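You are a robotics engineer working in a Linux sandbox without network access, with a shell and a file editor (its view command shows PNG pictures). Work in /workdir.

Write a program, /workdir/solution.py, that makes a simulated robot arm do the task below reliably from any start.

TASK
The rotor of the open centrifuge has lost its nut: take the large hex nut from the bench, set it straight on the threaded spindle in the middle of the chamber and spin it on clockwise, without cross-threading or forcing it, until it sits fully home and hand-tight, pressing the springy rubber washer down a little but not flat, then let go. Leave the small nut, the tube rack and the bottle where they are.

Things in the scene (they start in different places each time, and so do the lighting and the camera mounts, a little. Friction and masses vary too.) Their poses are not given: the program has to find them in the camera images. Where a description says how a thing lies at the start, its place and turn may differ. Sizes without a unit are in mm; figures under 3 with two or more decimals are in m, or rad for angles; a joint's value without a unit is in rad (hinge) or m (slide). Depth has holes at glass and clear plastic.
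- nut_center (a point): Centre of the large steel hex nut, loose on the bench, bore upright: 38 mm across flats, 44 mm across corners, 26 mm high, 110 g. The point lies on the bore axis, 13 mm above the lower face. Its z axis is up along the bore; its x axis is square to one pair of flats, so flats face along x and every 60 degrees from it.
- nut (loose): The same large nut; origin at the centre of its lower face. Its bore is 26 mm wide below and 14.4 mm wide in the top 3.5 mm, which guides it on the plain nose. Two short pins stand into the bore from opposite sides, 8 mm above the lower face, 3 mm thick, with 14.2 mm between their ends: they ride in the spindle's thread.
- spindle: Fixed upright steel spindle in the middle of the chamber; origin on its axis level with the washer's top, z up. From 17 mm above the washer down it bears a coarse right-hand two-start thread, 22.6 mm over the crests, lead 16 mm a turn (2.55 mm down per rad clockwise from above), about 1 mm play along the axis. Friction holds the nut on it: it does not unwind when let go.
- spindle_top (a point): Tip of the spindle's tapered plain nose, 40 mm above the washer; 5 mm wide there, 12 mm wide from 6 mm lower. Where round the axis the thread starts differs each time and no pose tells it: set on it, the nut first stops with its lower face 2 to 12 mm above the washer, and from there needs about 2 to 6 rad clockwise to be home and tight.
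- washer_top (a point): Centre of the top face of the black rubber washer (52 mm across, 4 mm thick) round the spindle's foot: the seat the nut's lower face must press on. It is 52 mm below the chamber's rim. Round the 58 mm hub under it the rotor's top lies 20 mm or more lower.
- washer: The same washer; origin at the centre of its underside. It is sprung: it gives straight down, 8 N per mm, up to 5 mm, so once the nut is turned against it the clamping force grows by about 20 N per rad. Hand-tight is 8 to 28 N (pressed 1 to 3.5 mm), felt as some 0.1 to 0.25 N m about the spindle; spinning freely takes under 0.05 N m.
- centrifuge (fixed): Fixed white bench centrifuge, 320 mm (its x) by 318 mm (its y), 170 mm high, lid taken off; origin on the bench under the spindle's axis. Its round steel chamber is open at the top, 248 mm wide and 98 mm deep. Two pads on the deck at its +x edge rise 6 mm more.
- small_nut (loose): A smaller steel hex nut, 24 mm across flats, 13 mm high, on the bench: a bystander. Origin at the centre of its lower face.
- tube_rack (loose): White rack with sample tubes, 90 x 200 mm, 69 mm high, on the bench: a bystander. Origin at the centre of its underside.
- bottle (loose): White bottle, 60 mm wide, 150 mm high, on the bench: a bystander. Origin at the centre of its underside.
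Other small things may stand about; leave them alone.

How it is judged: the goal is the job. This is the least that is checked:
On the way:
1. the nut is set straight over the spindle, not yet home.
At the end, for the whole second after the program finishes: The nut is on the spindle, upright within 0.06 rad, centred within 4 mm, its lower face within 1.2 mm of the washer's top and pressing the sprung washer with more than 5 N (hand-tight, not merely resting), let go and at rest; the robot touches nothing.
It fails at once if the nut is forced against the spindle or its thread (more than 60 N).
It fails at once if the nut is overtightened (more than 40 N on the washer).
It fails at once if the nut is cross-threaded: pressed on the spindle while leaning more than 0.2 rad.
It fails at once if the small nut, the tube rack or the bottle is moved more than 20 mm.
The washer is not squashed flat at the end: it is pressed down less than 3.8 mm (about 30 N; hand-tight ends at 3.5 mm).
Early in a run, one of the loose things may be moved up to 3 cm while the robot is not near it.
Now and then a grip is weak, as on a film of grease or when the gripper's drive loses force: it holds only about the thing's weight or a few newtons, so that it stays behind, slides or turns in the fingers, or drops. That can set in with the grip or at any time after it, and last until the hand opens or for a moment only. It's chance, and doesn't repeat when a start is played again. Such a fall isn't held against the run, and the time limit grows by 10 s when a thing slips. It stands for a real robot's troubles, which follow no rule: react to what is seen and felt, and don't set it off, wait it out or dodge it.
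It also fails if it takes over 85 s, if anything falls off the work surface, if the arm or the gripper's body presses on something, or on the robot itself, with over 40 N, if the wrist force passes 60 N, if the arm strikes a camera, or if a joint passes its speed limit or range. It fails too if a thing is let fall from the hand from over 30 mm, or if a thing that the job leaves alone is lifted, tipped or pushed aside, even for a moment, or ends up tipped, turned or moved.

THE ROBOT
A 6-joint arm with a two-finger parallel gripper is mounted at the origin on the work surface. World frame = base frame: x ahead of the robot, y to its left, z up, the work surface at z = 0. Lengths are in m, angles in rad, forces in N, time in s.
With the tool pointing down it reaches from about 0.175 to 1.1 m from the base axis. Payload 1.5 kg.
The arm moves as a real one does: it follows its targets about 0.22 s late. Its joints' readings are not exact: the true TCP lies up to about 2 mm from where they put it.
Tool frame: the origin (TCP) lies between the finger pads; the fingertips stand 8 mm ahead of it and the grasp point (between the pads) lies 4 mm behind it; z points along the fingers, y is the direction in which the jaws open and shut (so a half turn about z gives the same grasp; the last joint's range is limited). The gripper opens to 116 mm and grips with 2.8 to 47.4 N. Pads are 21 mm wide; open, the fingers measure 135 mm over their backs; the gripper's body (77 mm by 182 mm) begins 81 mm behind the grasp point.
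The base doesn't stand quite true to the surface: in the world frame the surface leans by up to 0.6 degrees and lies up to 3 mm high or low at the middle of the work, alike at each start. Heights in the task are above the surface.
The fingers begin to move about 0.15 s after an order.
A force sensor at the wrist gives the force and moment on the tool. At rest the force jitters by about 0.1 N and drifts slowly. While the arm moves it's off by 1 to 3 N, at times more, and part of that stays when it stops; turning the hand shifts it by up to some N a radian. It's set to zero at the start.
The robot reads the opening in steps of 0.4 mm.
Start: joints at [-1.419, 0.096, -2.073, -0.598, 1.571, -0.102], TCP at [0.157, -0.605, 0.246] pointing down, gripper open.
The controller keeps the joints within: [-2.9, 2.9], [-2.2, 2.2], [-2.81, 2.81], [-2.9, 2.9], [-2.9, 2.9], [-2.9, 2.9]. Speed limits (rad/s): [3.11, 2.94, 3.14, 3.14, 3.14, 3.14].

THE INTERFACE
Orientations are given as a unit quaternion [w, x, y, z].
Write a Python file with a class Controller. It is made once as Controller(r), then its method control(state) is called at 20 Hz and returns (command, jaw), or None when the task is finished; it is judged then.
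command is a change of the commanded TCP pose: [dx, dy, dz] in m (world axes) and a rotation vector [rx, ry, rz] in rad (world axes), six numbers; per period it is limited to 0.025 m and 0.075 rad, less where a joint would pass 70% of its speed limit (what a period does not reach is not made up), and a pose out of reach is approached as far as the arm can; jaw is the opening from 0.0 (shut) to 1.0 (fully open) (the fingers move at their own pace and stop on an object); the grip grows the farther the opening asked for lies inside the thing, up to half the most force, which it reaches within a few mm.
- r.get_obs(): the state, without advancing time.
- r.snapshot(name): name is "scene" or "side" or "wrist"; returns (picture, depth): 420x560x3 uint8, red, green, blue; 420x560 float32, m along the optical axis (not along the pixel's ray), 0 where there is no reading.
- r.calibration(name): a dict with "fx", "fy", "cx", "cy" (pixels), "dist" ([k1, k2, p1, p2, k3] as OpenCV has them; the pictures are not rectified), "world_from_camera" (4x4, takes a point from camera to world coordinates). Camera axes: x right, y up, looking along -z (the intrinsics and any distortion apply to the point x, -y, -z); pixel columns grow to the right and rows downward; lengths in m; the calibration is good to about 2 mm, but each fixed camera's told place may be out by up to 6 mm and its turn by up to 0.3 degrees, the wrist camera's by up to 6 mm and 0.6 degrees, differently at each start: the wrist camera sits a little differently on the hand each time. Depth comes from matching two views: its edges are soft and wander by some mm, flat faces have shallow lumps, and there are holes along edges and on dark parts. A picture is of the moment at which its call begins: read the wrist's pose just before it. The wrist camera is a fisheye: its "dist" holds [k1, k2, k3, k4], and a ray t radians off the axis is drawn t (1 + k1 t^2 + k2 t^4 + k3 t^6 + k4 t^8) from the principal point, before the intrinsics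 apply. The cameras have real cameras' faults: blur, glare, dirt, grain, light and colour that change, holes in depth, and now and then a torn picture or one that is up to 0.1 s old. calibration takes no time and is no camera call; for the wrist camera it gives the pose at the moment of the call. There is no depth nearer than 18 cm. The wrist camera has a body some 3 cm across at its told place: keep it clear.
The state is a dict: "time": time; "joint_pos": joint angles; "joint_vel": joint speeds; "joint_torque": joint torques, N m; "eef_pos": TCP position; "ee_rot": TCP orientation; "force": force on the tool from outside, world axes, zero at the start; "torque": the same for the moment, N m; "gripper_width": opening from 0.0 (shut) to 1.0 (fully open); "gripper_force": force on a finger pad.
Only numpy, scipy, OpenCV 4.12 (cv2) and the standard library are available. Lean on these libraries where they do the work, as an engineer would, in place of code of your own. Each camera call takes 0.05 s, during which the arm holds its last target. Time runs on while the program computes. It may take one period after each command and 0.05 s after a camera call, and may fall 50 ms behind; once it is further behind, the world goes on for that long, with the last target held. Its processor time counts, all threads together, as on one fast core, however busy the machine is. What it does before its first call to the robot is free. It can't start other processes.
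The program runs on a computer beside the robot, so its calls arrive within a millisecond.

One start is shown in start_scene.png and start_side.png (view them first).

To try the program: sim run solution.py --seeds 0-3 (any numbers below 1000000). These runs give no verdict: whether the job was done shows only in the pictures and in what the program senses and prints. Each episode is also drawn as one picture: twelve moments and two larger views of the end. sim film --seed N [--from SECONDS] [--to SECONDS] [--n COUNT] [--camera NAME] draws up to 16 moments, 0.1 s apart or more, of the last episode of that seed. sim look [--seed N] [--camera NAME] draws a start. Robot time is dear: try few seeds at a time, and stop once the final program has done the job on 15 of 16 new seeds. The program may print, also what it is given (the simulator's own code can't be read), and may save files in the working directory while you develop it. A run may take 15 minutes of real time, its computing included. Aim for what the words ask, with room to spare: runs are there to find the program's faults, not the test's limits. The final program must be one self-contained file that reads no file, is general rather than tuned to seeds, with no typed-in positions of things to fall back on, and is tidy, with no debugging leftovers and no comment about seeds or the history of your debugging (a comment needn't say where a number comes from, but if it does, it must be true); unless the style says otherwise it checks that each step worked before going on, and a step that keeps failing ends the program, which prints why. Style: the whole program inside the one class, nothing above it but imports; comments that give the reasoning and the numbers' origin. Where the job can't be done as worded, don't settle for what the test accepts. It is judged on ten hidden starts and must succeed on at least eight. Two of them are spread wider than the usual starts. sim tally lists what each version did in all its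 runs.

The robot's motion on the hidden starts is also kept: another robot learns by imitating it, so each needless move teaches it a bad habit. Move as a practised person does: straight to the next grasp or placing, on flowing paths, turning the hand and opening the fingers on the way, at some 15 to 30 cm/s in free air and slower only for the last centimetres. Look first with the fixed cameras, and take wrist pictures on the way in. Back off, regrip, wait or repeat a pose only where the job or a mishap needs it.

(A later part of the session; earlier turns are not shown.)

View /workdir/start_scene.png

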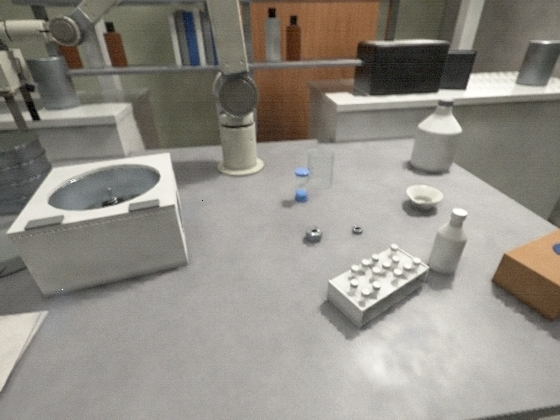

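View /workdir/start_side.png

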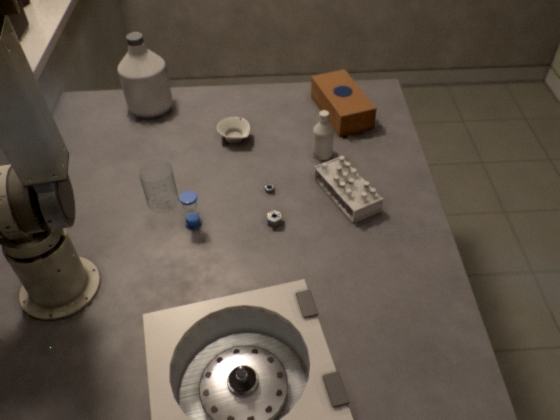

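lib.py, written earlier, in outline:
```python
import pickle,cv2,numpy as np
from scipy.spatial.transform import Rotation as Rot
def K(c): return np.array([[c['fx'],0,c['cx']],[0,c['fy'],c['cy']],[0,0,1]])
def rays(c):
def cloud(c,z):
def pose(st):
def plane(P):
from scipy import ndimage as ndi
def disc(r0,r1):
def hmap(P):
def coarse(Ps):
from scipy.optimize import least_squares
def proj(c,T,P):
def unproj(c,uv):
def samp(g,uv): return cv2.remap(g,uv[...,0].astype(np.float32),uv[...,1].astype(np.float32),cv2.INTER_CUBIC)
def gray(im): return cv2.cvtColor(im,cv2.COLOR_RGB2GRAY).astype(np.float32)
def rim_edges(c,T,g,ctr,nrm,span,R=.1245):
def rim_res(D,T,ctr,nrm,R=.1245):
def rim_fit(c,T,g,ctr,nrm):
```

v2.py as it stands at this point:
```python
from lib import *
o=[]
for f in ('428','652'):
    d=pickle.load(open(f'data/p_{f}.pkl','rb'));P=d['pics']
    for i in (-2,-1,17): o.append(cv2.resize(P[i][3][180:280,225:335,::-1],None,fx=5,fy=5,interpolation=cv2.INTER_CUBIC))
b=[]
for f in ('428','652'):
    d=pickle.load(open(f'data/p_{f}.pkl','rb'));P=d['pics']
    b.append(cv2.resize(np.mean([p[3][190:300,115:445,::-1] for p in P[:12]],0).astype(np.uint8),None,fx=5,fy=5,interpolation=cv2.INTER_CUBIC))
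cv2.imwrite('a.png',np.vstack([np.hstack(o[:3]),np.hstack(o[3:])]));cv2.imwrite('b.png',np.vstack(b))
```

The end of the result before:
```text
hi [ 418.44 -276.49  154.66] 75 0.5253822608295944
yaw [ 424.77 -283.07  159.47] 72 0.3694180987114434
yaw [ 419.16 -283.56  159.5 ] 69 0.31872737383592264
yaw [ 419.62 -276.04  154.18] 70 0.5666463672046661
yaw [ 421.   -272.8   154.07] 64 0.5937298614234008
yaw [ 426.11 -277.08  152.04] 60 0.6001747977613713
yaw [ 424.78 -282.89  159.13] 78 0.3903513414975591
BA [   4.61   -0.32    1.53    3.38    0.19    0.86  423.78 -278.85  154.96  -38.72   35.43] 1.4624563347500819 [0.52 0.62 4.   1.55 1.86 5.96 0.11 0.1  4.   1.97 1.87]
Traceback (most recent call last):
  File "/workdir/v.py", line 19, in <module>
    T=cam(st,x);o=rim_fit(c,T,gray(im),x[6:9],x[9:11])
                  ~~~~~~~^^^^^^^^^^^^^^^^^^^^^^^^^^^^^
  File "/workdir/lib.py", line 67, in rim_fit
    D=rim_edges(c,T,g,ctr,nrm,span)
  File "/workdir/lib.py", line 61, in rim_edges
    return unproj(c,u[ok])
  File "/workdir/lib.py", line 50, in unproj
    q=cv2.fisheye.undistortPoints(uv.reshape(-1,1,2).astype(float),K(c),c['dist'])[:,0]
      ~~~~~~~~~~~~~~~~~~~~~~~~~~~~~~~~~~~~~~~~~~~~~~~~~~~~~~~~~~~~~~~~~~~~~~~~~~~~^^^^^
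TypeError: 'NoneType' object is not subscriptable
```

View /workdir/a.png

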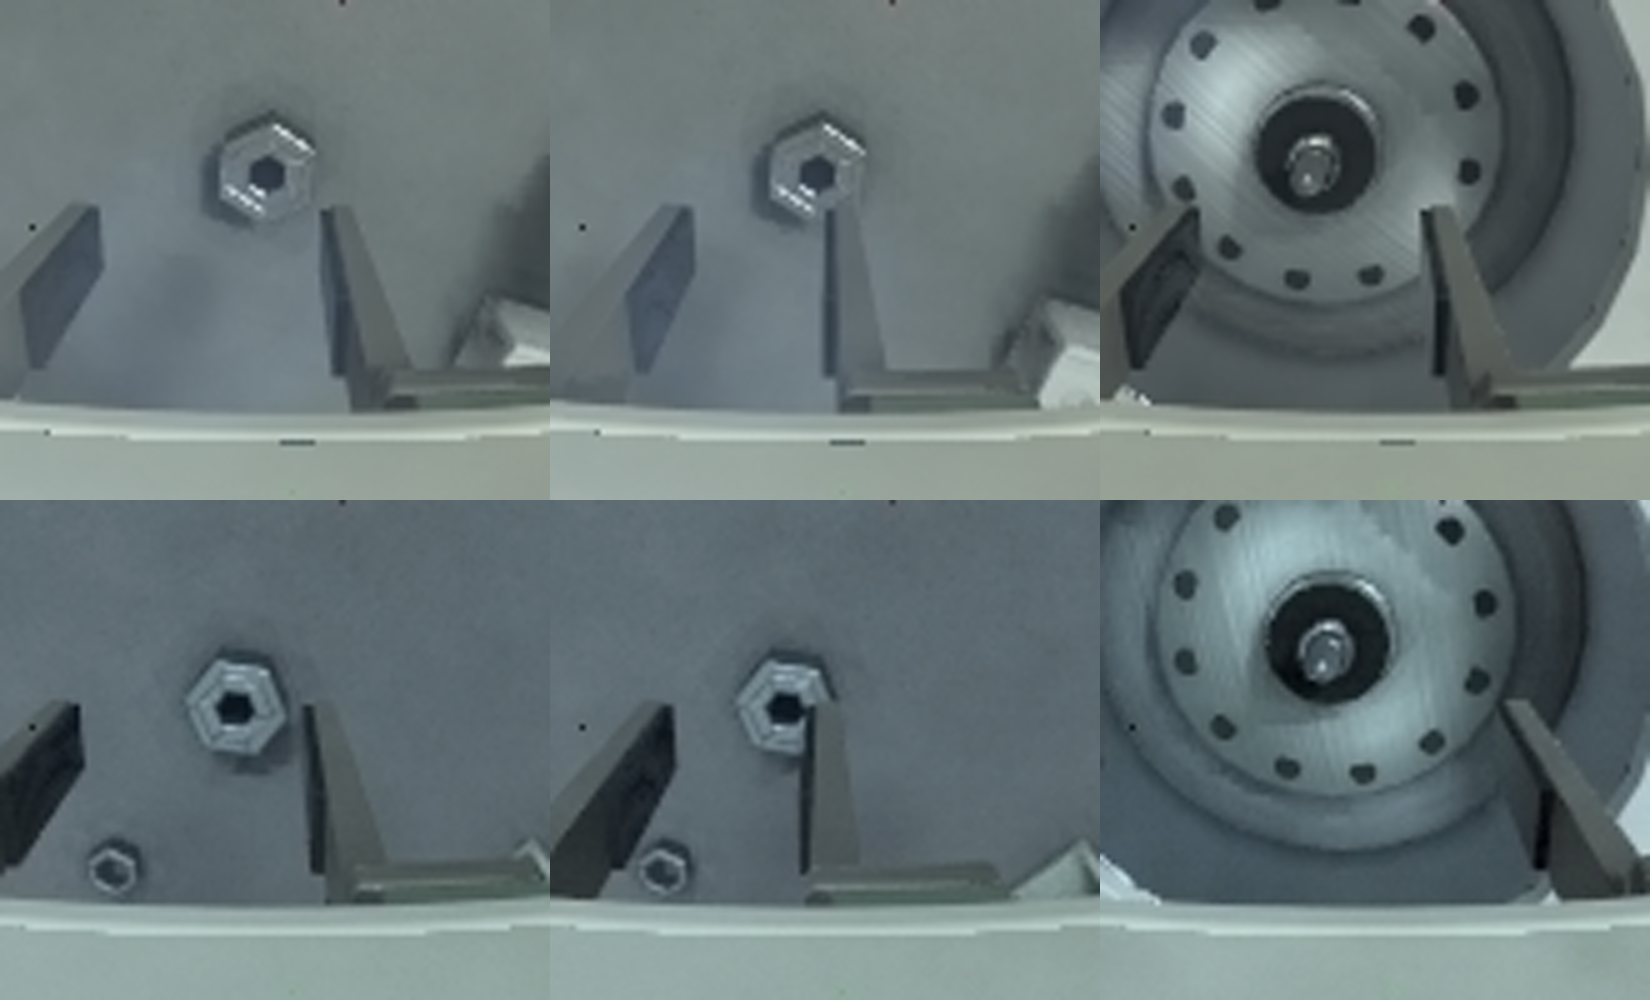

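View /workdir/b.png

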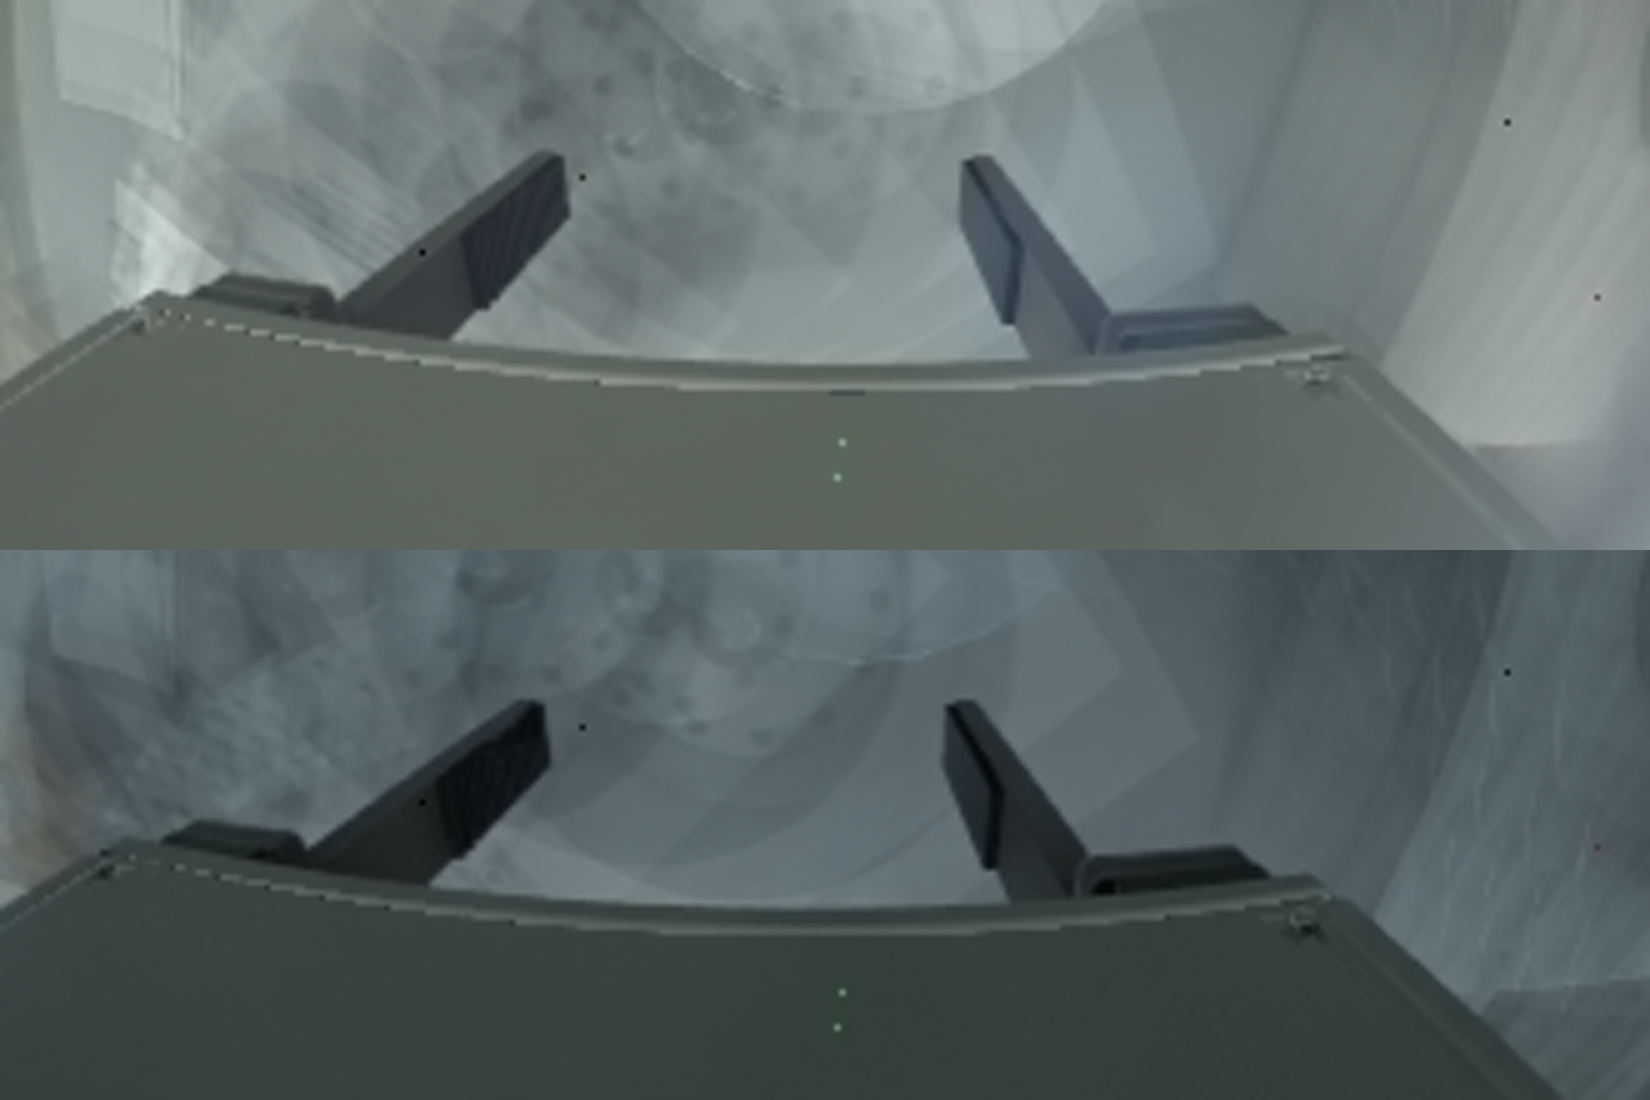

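```bash
cd /workdir; cat > v2.py <<'E'
from lib import *
o=[]
for f in ('428','652'):
    d=pickle.load(open(f'data/p_{f}.pkl','rb'));P=[p for p in d['pics'] if p[0] in('yaw','hi')]
    RY=rays(P[0][2])
    for tag,st,c,im,z in P[:3]:
        T=c['world_from_camera']
        Q=(RY*z[...,None])[z>0]@T[:3,:3].T+T[:3,3];r=np.linalg.norm(Q[:,:2]-d['c'],axis=1)
        print([np.nanmedian(Q[(r>a)&(r<b),2]).round(4) for a,b in((.135,.15),(.04,.05),(.06,.07),(.09,.1),(.25,.3))])
        h=np.median(Q[(r>.135)&(r<.15),2])
        g=np.mgrid[-.2:.2:.00075,-.2:.2:.00075].transpose(1,2,0)+d['c']
        a=samp(im[...,::-1].copy(),proj(c,T,np.dstack([g,np.full(g.shape[:2],h)])))
        cv2.circle(a,(267,267),int(.124/.00075),(0,0,255));o.append(a)
cv2.imwrite('a.png',np.vstack([np.hstack(o[:3]),np.hstack(o[3:])]))
E
python3 v2.py
```

View /workdir/a.png

```text
[np.float64(0.1623), np.float64(0.0896), np.float64(0.0873), np.float64(0.0648), np.float64(-0.007)]
[np.float64(0.1634), np.float64(0.0896), np.float64(0.0874), np.float64(0.0653), np.float64(-0.0042)]
[np.float64(0.1629), np.float64(0.0896), np.float64(0.087), np.float64(0.0652), np.float64(-0.0062)]
[np.float64(0.1643), np.float64(0.0911), np.float64(0.0889), np.float64(0.0661), np.float64(-0.0072)]
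[np.float64(0.1652), np.float64(0.0916), np.float64(0.0896), np.float64(0.0667), np.float64(-0.0039)]
[np.float64(0.1652), np.float64(0.0915), np.float64(0.0894), np.float64(0.0668), np.float64(-0.0056)]
```

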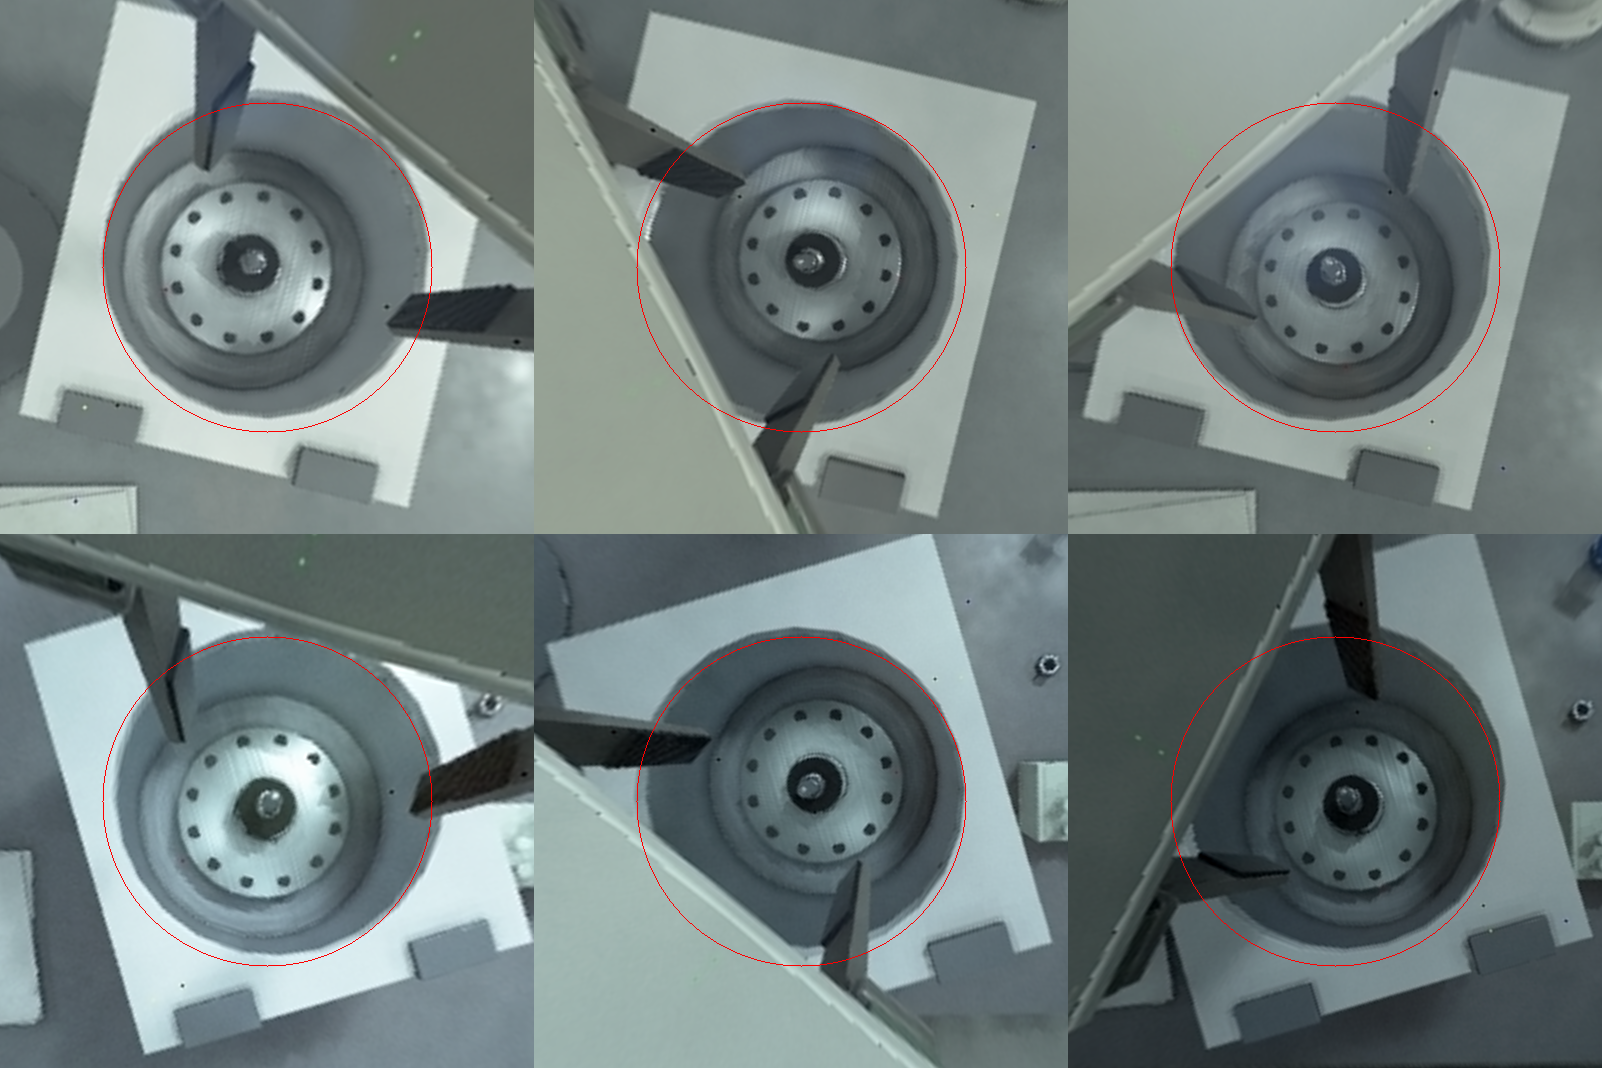

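```bash
cd /workdir; cat >> lib.py <<'E'
RH=.0665
def ortho(c,T,g,ctr,nrm,half,res):
    n=int(round(half/res));u=np.mgrid[-n:n+1,-n:n+1].transpose(1,2,0)*res
    return samp(g,proj(c,T,ctr+np.dstack([u,u@nrm])))
def holes(c,T,g,ctr,nrm,RH=RH,show=None):
    o=np.log(np.maximum(ortho(c,T,g,ctr,nrm,.11,.001),0)+8)
    b=ndi.gaussian_filter(o,3)
    xx=cv2.Sobel(b,-1,2,0);yy=cv2.Sobel(b,-1,0,2);xy=cv2.Sobel(b,-1,1,1)
    s=(xx+yy)/2-np.hypot((xx-yy)/2,xy)
    pk=np.argwhere((s==ndi.maximum_filter(s,7))&(s>.01));pk=pk[((pk>8)&(pk<212)).all(1)]
    bh=cv2.morphologyEx(o,cv2.MORPH_BLACKHAT,cv2.getStructuringElement(cv2.MORPH_ELLIPSE,(15,15)))
    pts=[]
    u=np.mgrid[-7:8,-7:8];m=np.hypot(*u)<=7
    for i,j in pk:
        w=bh[i-7:i+8,j-7:j+8]*m;w=np.clip(w-.35*w.max(),0,.35*w.max());pts.append([i,j]+(u*w).sum((1,2))/max(w.sum(),1e-9))
    if len(pts)<4:return None
    z=(np.array(pts)-110)@[1,1j]*.001
    a=np.exp(2j*np.pi*np.arange(72)/72)
    cs=(z[:,None]-RH*a).ravel();cs=cs[np.abs(cs)<.035]
    if not len(cs):return None
    d=z[None]-cs[:,None];sc=np.abs((np.exp(-((np.abs(d)-RH)/.004)**2)*(d/np.abs(d))**12).sum(1));k=sc.argmax();d=d[k]
    ph=np.angle((np.exp(-((np.abs(d)-RH)/.004)**2)*(d/np.abs(d))**12).sum())/12
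    idx=np.round((np.angle(d)-ph)/(np.pi/6));e=np.exp(1j*idx*np.pi/6);ok=np.abs(d-RH*e*np.exp(1j*ph))<.007
    for t in(.003,.0015,.0012):
        if ok.sum()<4:return None
        A=np.c_[np.ones(len(e)),e];w=np.linalg.lstsq(A[ok],z[ok],rcond=None)[0];r=np.abs(A@w-z);ok=r<t
    if ok.sum()<4:return None
    p=np.c_[z.real,z.imag][ok];P=ctr+np.c_[p,p@nrm]
    return ctr[:2]+[w[0].real,w[0].imag],abs(w[1]),np.sqrt(np.mean(r[ok]**2)),unproj(c,proj(c,T,P)),(e*w[1]/abs(w[1]))[ok]
E
cat > v.py <<'E'
from lib import *
import time
np.set_printoptions(precision=2,suppress=True,linewidth=170)
RY=None
for f in ('428','652'):
    d=pickle.load(open(f'data/p_{f}.pkl','rb'));P=d['pics'];nrm=np.array([.003,.0105])
    X0_=np.linalg.inv(pose(P[0][1]))@P[0][2]['world_from_camera']
    if RY is None:RY=rays(P[0][2])
    def cam(st,x):
        X=X0_.copy();X[:3,3]+=x[:3];X[:3,:3]=Rot.from_rotvec(x[3:6]).as_matrix()@X[:3,:3];return pose(st)@X
    obs=[];dep=[]
    for tag,st,c,im,z in P:
        if tag in('hi','yaw'):
            T=c['world_from_camera'];C=(RY*z[...,None])[z>0];Q=C@T[:3,:3].T+T[:3,3];r=np.linalg.norm(Q[:,:2]-d['c'],axis=1)
            h=np.median(Q[(r>.05)&(r<.07),2]);m=(r>.135)&(r<.16)&(np.abs(Q[:,2]-h-.076)<.004);m2=(r>.25)&(r<.4)&(np.abs(Q[:,2]-h+.094)<.006)
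            o=holes(c,T,gray(im),np.r_[d['c'],h],nrm,.07);print(tag,o[0]*1e3,h,o[1],o[2],len(o[3]));obs.append((st,o[3],o[4],C[m][::10],C[m2][::50]))
    e0=np.angle(obs[0][2][0]**12)/12
    def res(x):
        R=[];n=np.r_[-x[9:11],1]
        for st,D,e,C,C2 in obs:
            T=cam(st,x);W=D@T[:3,:3].T;Q=T[:3,3]+W*(((x[6:9]-T[:3,3])@n)/(W@n))[:,None]-x[6:9]
            a=np.round((np.angle(e)-e0)/(np.pi/6))*np.pi/6+x[11]
            R+=[(Q[:,0]-x[12]*np.cos(a))/.0003,(Q[:,1]-x[12]*np.sin(a))/.0003,((C@T[:3,:3].T+T[:3,3]-x[6:9])@n-.076)/.005,((C2@T[:3,:3].T+T[:3,3]-x[6:9])@n+x[13])/.01]
        return np.concatenate(R+[x[:3]/.004,x[3:6]/.006])
    s=least_squares(res,np.r_[np.zeros(6),d['c'],.09,nrm,e0,.07,.094],x_scale=1e-3);x=s.x;print('BA',x*1e3,np.std(s.fun),'\n',np.sqrt(np.diag(np.linalg.inv(s.jac.T@s.jac)))*1e3)
    np.save(f'data/x_{f}.npy',x)
    for i,(tag,st,c,im,z) in enumerate(P):
        T=cam(st,x);o=holes(c,T,gray(im),x[6:9],x[9:11],x[12])
        Q=(RY*z[...,None])[z>0]@T[:3,:3].T+T[:3,3];Q=Q[np.linalg.norm(Q[:,:2]-T[:2,3],axis=1)<.35]
        try:w,sd=plane(Q)
        except: w,sd=np.zeros(3),0
        print(i,tag,st['eef_pos']*1e3,np.abs(st['joint_vel']).max().round(2),'rim',None if o is None else ((o[0]-x[6:8])*1e3,(o[1]*1e3).round(1),len(o[3])),'plane',w[:2]*1e3,(w@[.5,0,1]*1e3).round(1),round(sd*1e3,1))
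E
python3 v.py
```

```text
hi [ 417.7  -279.14] 0.0880098160270098 0.06965091940542151 0.00032007132628599833 12
yaw [ 424.73 -281.58] 0.0881180153230044 0.0694227275527882 0.00024313375235893357 12
yaw [ 420.36 -282.99] 0.08785860010108831 0.0696911727458633 0.000505263841994954 13
yaw [ 417.99 -278.8 ] 0.08796853128418697 0.06951328614874543 0.0002957956471632725 12
yaw [ 421.75 -275.88] 0.0881053478205007 0.06941541821289078 0.00018157876269272563 12
yaw [ 425.35 -278.81] 0.08823580160759698 0.0694073011478966 0.00036310730920158425 12
yaw [ 424.59 -281.62] 0.08813509837203296 0.06933927796240216 0.0003128303673392152 11
BA [   3.83   -0.26   -0.2     4.78   -0.93    0.13  421.65 -279.56   87.08   -0.03    6.29 -235.37   69.82   93.14] 0.2891416427525048 
 [0.36 0.48 4.   0.71 1.02 5.95 0.04 0.05 4.   0.7  0.74 5.97 0.05 0.33]
0 start [ 156.82 -604.53  245.69] 0.0 rim None plane [11.8   9.74] -1.8 2.0
1 in [ 156.82 -604.53  245.68] 0.0 rim None plane [10.41  6.86] -3.4 1.9
2 in [ 156.84 -604.58  246.2 ] 0.03 rim None plane [13.02 11.69] -0.6 1.9
3 in [ 166.53 -595.45  249.96] 0.17 rim None plane [9.96 6.15] -3.9 2.0
4 in [ 189.2  -566.51  248.63] 0.24 rim None plane [1.33 8.96] -4.9 1.9
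5 in [ 220.72 -529.61  250.78] 0.34 rim None plane [-0.24  8.36] -5.5 1.9
6 in [ 257.86 -485.34  253.07] 0.42 rim (array([-2.35,  1.17]), np.float64(70.0), 5) plane [-0.15  8.91] -5.2 1.8
7 in [ 297.74 -436.95  255.16] 0.47 rim (array([-1.86,  0.76]), np.float64(70.1), 10) plane [-1.07  9.95] -4.6 1.9
8 in [ 337.54 -388.52  257.25] 0.48 rim (array([-1.18,  0.92]), np.float64(69.9), 10) plane [ 2.45 14.53] -1.6 1.9
9 in [ 373.51 -344.5   259.12] 0.43 rim (array([-0.7 ,  0.64]), np.float64(69.9), 11) plane [  8.71 -19.83] -15.4 2.1
10 in [ 402.23 -308.33  260.  ] 0.32 rim (array([-0.33,  0.33]), np.float64(69.8), 12) plane [ 11.91 -28.15] -18.1 2.1
11 hi [ 427.74 -276.68  260.69] 0.0 rim (array([-0.15, -0.11]), np.float64(69.9), 12) plane [ 11.   -18.66] -14.6 2.2
12 yaw [ 428.14 -276.55  210.96] 0.0 rim (array([-0.06,  0.05]), np.float64(69.7), 12) plane [-0.81  8.6 ] -4.6 1.5
13 yaw [ 428.05 -276.48  210.82] 0.0 rim (array([0.07, 0.1 ]), np.float64(69.9), 13) plane [-1.38  6.52] -4.7 1.5
14 yaw [ 428.07 -276.46  210.83] 0.0 rim (array([0.03, 0.14]), np.float64(69.8), 12) plane [ 13.65 -28.35] -18.2 2.2
15 yaw [ 428.04 -276.48  210.81] 0.0 rim (array([ 0.04, -0.04]), np.float64(69.8), 12) plane [-2.74  8.11] -5.1 1.6
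16 yaw [ 428.24 -276.62  211.  ] 0.0 rim (array([ 0.11, -0.04]), np.float64(69.8), 12) plane [-1.24  7.96] -4.6 1.6
17 yaw [ 428.23 -276.65  211.  ] 0.0 rim (array([-0.15, -0.05]), np.float64(69.7), 11) plane [-0.5   8.73] -4.5 1.5
18 tonut [ 428.23 -276.62  210.98] 0.0 rim (array([-0.13, -0.  ]), np.float64(69.7), 11) plane [-0.72  8.36] -4.6 1.6
19 tonut [ 428.22 -273.86  209.47] 0.1 rim (array([-0.1 ,  0.07]), np.float64(69.8), 10) plane [-0.93  8.31] -4.5 1.5
20 tonut [ 430.97 -245.15  209.25] 0.36 rim (array([ 0.21, -0.13]), np.float64(69.8), 10) plane [-0.78  8.76] -4.6 1.6
21 tonut [ 437.36 -184.5   211.19] 0.65 rim (array([ 2.74, 20.36]), np.float64(70.0), 11) plane [-0.9   8.35] -4.4 1.6
22 tonut [ 445.63 -100.05  212.68] 0.81 rim None plane [-0.1   7.39] -4.4 1.6
23 tonut [453.19  -6.36 213.63] 0.87 rim None plane [0.77 6.24] -4.1 1.6
24 tonut [456.74  88.18 212.2 ] 0.84 rim None plane [1.41 5.79] -3.8 1.6
25 tonut [465.27 182.04 213.82] 0.74 rim None plane [2.57 5.1 ] -3.2 1.6
26 tonut [474.38 276.1  215.72] 0.58 rim None plane [3.16 4.91] -2.8 1.6
27 down [480.08 332.4  217.19] 0.27 rim None plane [3.59 5.3 ] -2.7 1.6
28 down [484.9  354.16 219.02] 0.08 rim None plane [4.   5.07] -2.6 1.6
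29 down [488.05 358.08 213.66] 0.2 rim None plane [3.96 4.48] -2.4 1.6
30 down [491.59 360.78 198.04] 0.3 rim None plane [3.96 4.42] -2.4 1.5
31 down [489.11 359.78 169.65] 0.35 rim None plane [3.91 4.52] -2.5 1.4
32 down [488.81 359.66 143.26] 0.31 rim None plane [3.89 4.64] -2.5 1.3
33 low [488.08 359.89 111.29] 0.0 rim None plane [4.   4.82] -2.6 1.1
34 low [487.89 359.8  110.83] 0.0 rim None plane [3.98 4.9 ] -2.6 1.1
hi [ 645.78 -127.94] 0.08949465961938563 0.07022654777349804 0.00035702545810384367 12
yaw [ 646.  -137.7] 0.09026955989972713 0.06997929481324072 0.00027470331054261837 12
yaw [ 642.01 -132.96] 0.09011747123572336 0.07003503809143136 0.0003988694579593992 12
yaw [ 645.97 -127.94] 0.0898807760479805 0.07013998803157857 0.00027756482227972527 12
yaw [ 651.65 -130.92] 0.08986386605307334 0.07000116514077015 0.00025419233543949067 12
yaw [ 649.78 -136.9 ] 0.09020481726604529 0.06998210156626947 0.00018906637944049652 12
yaw [ 645.98 -137.61] 0.09033845151481579 0.0699625979739283 0.0003918225744190421 12
BA [   2.37    4.2    -0.15   -0.57    0.95   -0.69  646.98 -132.76   89.06    0.42    4.69 -236.21   70.28   94.27] 0.2716032429541328 
 [0.37 0.47 4.   0.71 1.02 5.95 0.04 0.05 4.   0.73 0.73 5.97 0.05 0.35]
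0 start [ 156.85 -604.51  245.68] 0.0 rim None plane [7.61 7.68] -4.8 2.0
1 in [ 156.85 -604.51  245.68] 0.0 rim None plane [11.5   3.46] -5.6 2.0
2 in [ 157.21 -604.45  246.41] 0.03 rim None plane [12.82  6.19] -4.2 1.9
3 in [ 175.29 -589.69  249.5 ] 0.25 rim None plane [5.79 5.36] -6.5 1.9
4 in [ 215.29 -550.71  248.67] 0.43 rim None plane [0.46 9.22] -6.2 1.8
5 in [ 270.07 -500.42  251.11] 0.57 rim None plane [-0.65 10.77] -5.7 1.8
6 in [ 336.04 -438.88  253.52] 0.66 rim (array([-4.79,  5.25]), np.float64(69.0), 4) plane [-0.55  9.51] -6.0 1.8
7 in [ 404.1  -372.38  254.62] 0.7 rim (array([-3.8 ,  4.76]), np.float64(69.7), 8) plane [0.79 8.52] -6.0 1.8
8 in [ 470.66 -304.19  255.66] 0.68 rim (array([-2.41,  3.72]), np.float64(70.0), 12) plane [0.71 6.84] -6.3 1.8
9 in [ 539.69 -238.8   258.05] 0.62 rim (array([-1.22,  2.57]), np.float64(70.3), 12) plane [2.91 0.31] -8.3 1.9
10 in [ 599.5  -181.52  259.95] 0.41 rim (array([-0.51,  1.16]), np.float64(70.4), 12) plane [ 10.32 -28.12] -19.6 2.2
11 in [ 636.06 -147.82  260.97] 0.21 rim (array([-0.04,  0.31]), np.float64(70.3), 12) plane [ 16.83 -20.91] -18.0 2.2
12 hi [ 651.88 -136.74  260.86] 0.0 rim (array([-0.02, -0.18]), np.float64(70.3), 12) plane [20.76 -9.61] -14.1 2.3
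13 yaw [ 652.23 -136.53  211.03] 0.01 rim (array([-0.06, -0.05]), np.float64(70.3), 12) plane [0.   4.38] -5.0 1.5
14 yaw [ 652.07 -136.46  210.83] 0.0 rim (array([0.  , 0.02]), np.float64(70.2), 12) plane [-2.11  4.38] -4.4 1.5
15 yaw [ 652.08 -136.42  210.85] 0.0 rim (array([0.03, 0.03]), np.float64(70.4), 12) plane [ 24.24 -49.52] -31.0 2.1
16 yaw [ 652.3  -136.55  211.02] 0.0 rim (array([0.06, 0.03]), np.float64(70.3), 12) plane [9.82 9.34] -3.4 1.8
17 yaw [ 652.28 -136.51  210.99] 0.0 rim (array([0.03, 0.05]), np.float64(70.3), 12) plane [0.98 5.3 ] -5.2 1.5
18 yaw [ 651.78 -136.35  210.46] 0.0 rim (array([-0.05,  0.02]), np.float64(70.3), 12) plane [0.11 4.73] -5.1 1.5
19 tonut [ 651.77 -136.34  210.41] 0.0 rim (array([-0.04, -0.04]), np.float64(70.3), 12) plane [-0.16  4.88] -5.1 1.5
20 tonut [ 651.5  -135.1   209.88] 0.04 rim (array([0.04, 0.01]), np.float64(70.3), 12) plane [-0.24  5.16] -5.1 1.5
21 tonut [ 641.63 -116.75  207.22] 0.19 rim (array([0.39, 0.02]), np.float64(70.4), 10) plane [0.21 4.86] -5.0 1.5
22 tonut [623.83 -76.94 211.83] 0.29 rim (array([ 1.1 , -0.08]), np.float64(70.4), 9) plane [-0.2   5.09] -5.1 1.6
23 tonut [598.26 -22.23 213.64] 0.41 rim (array([4.29, 1.43]), np.float64(69.2), 4) plane [0.21 4.67] -4.9 1.6
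24 tonut [568.    41.48 215.27] 0.49 rim None plane [0.6 4.4] -4.7 1.6
25 tonut [537.13 107.95 217.6 ] 0.53 rim None plane [1.2  3.83] -4.4 1.6
26 tonut [508.35 170.44 219.99] 0.49 rim None plane [1.94 3.53] -4.1 1.6
27 tonut [483.98 220.4  221.06] 0.36 rim None plane [2.59 3.48] -3.8 1.6
28 down [470.09 246.46 220.76] 0.2 rim None plane [2.44 3.43] -3.7 1.6
29 down [463.82 256.86 220.34] 0.05 rim None plane [2.85 3.52] -3.6 1.6
30 down [465.5  259.27 216.12] 0.24 rim None plane [2.77 3.13] -3.5 1.6
31 down [464.98 259.41 195.15] 0.35 rim None plane [2.74 3.19] -3.4 1.5
32 down [464.39 259.27 169.07] 0.4 rim None plane [2.65 3.42] -3.3 1.4
33 down [464.07 259.19 142.72] 0.36 rim None plane [2.54 3.38] -3.2 1.3
34 down [463.76 259.04 121.67] 0.24 rim None plane [2.56 3.44] -3.0 1.1
35 low [464.04 259.77 111.05] 0.0 rim None plane [2.48 3.47] -3.1 1.1
36 low [463.93 259.73 110.77] 0.0 rim None plane [2.51 3.44] -3.0 1.1
```

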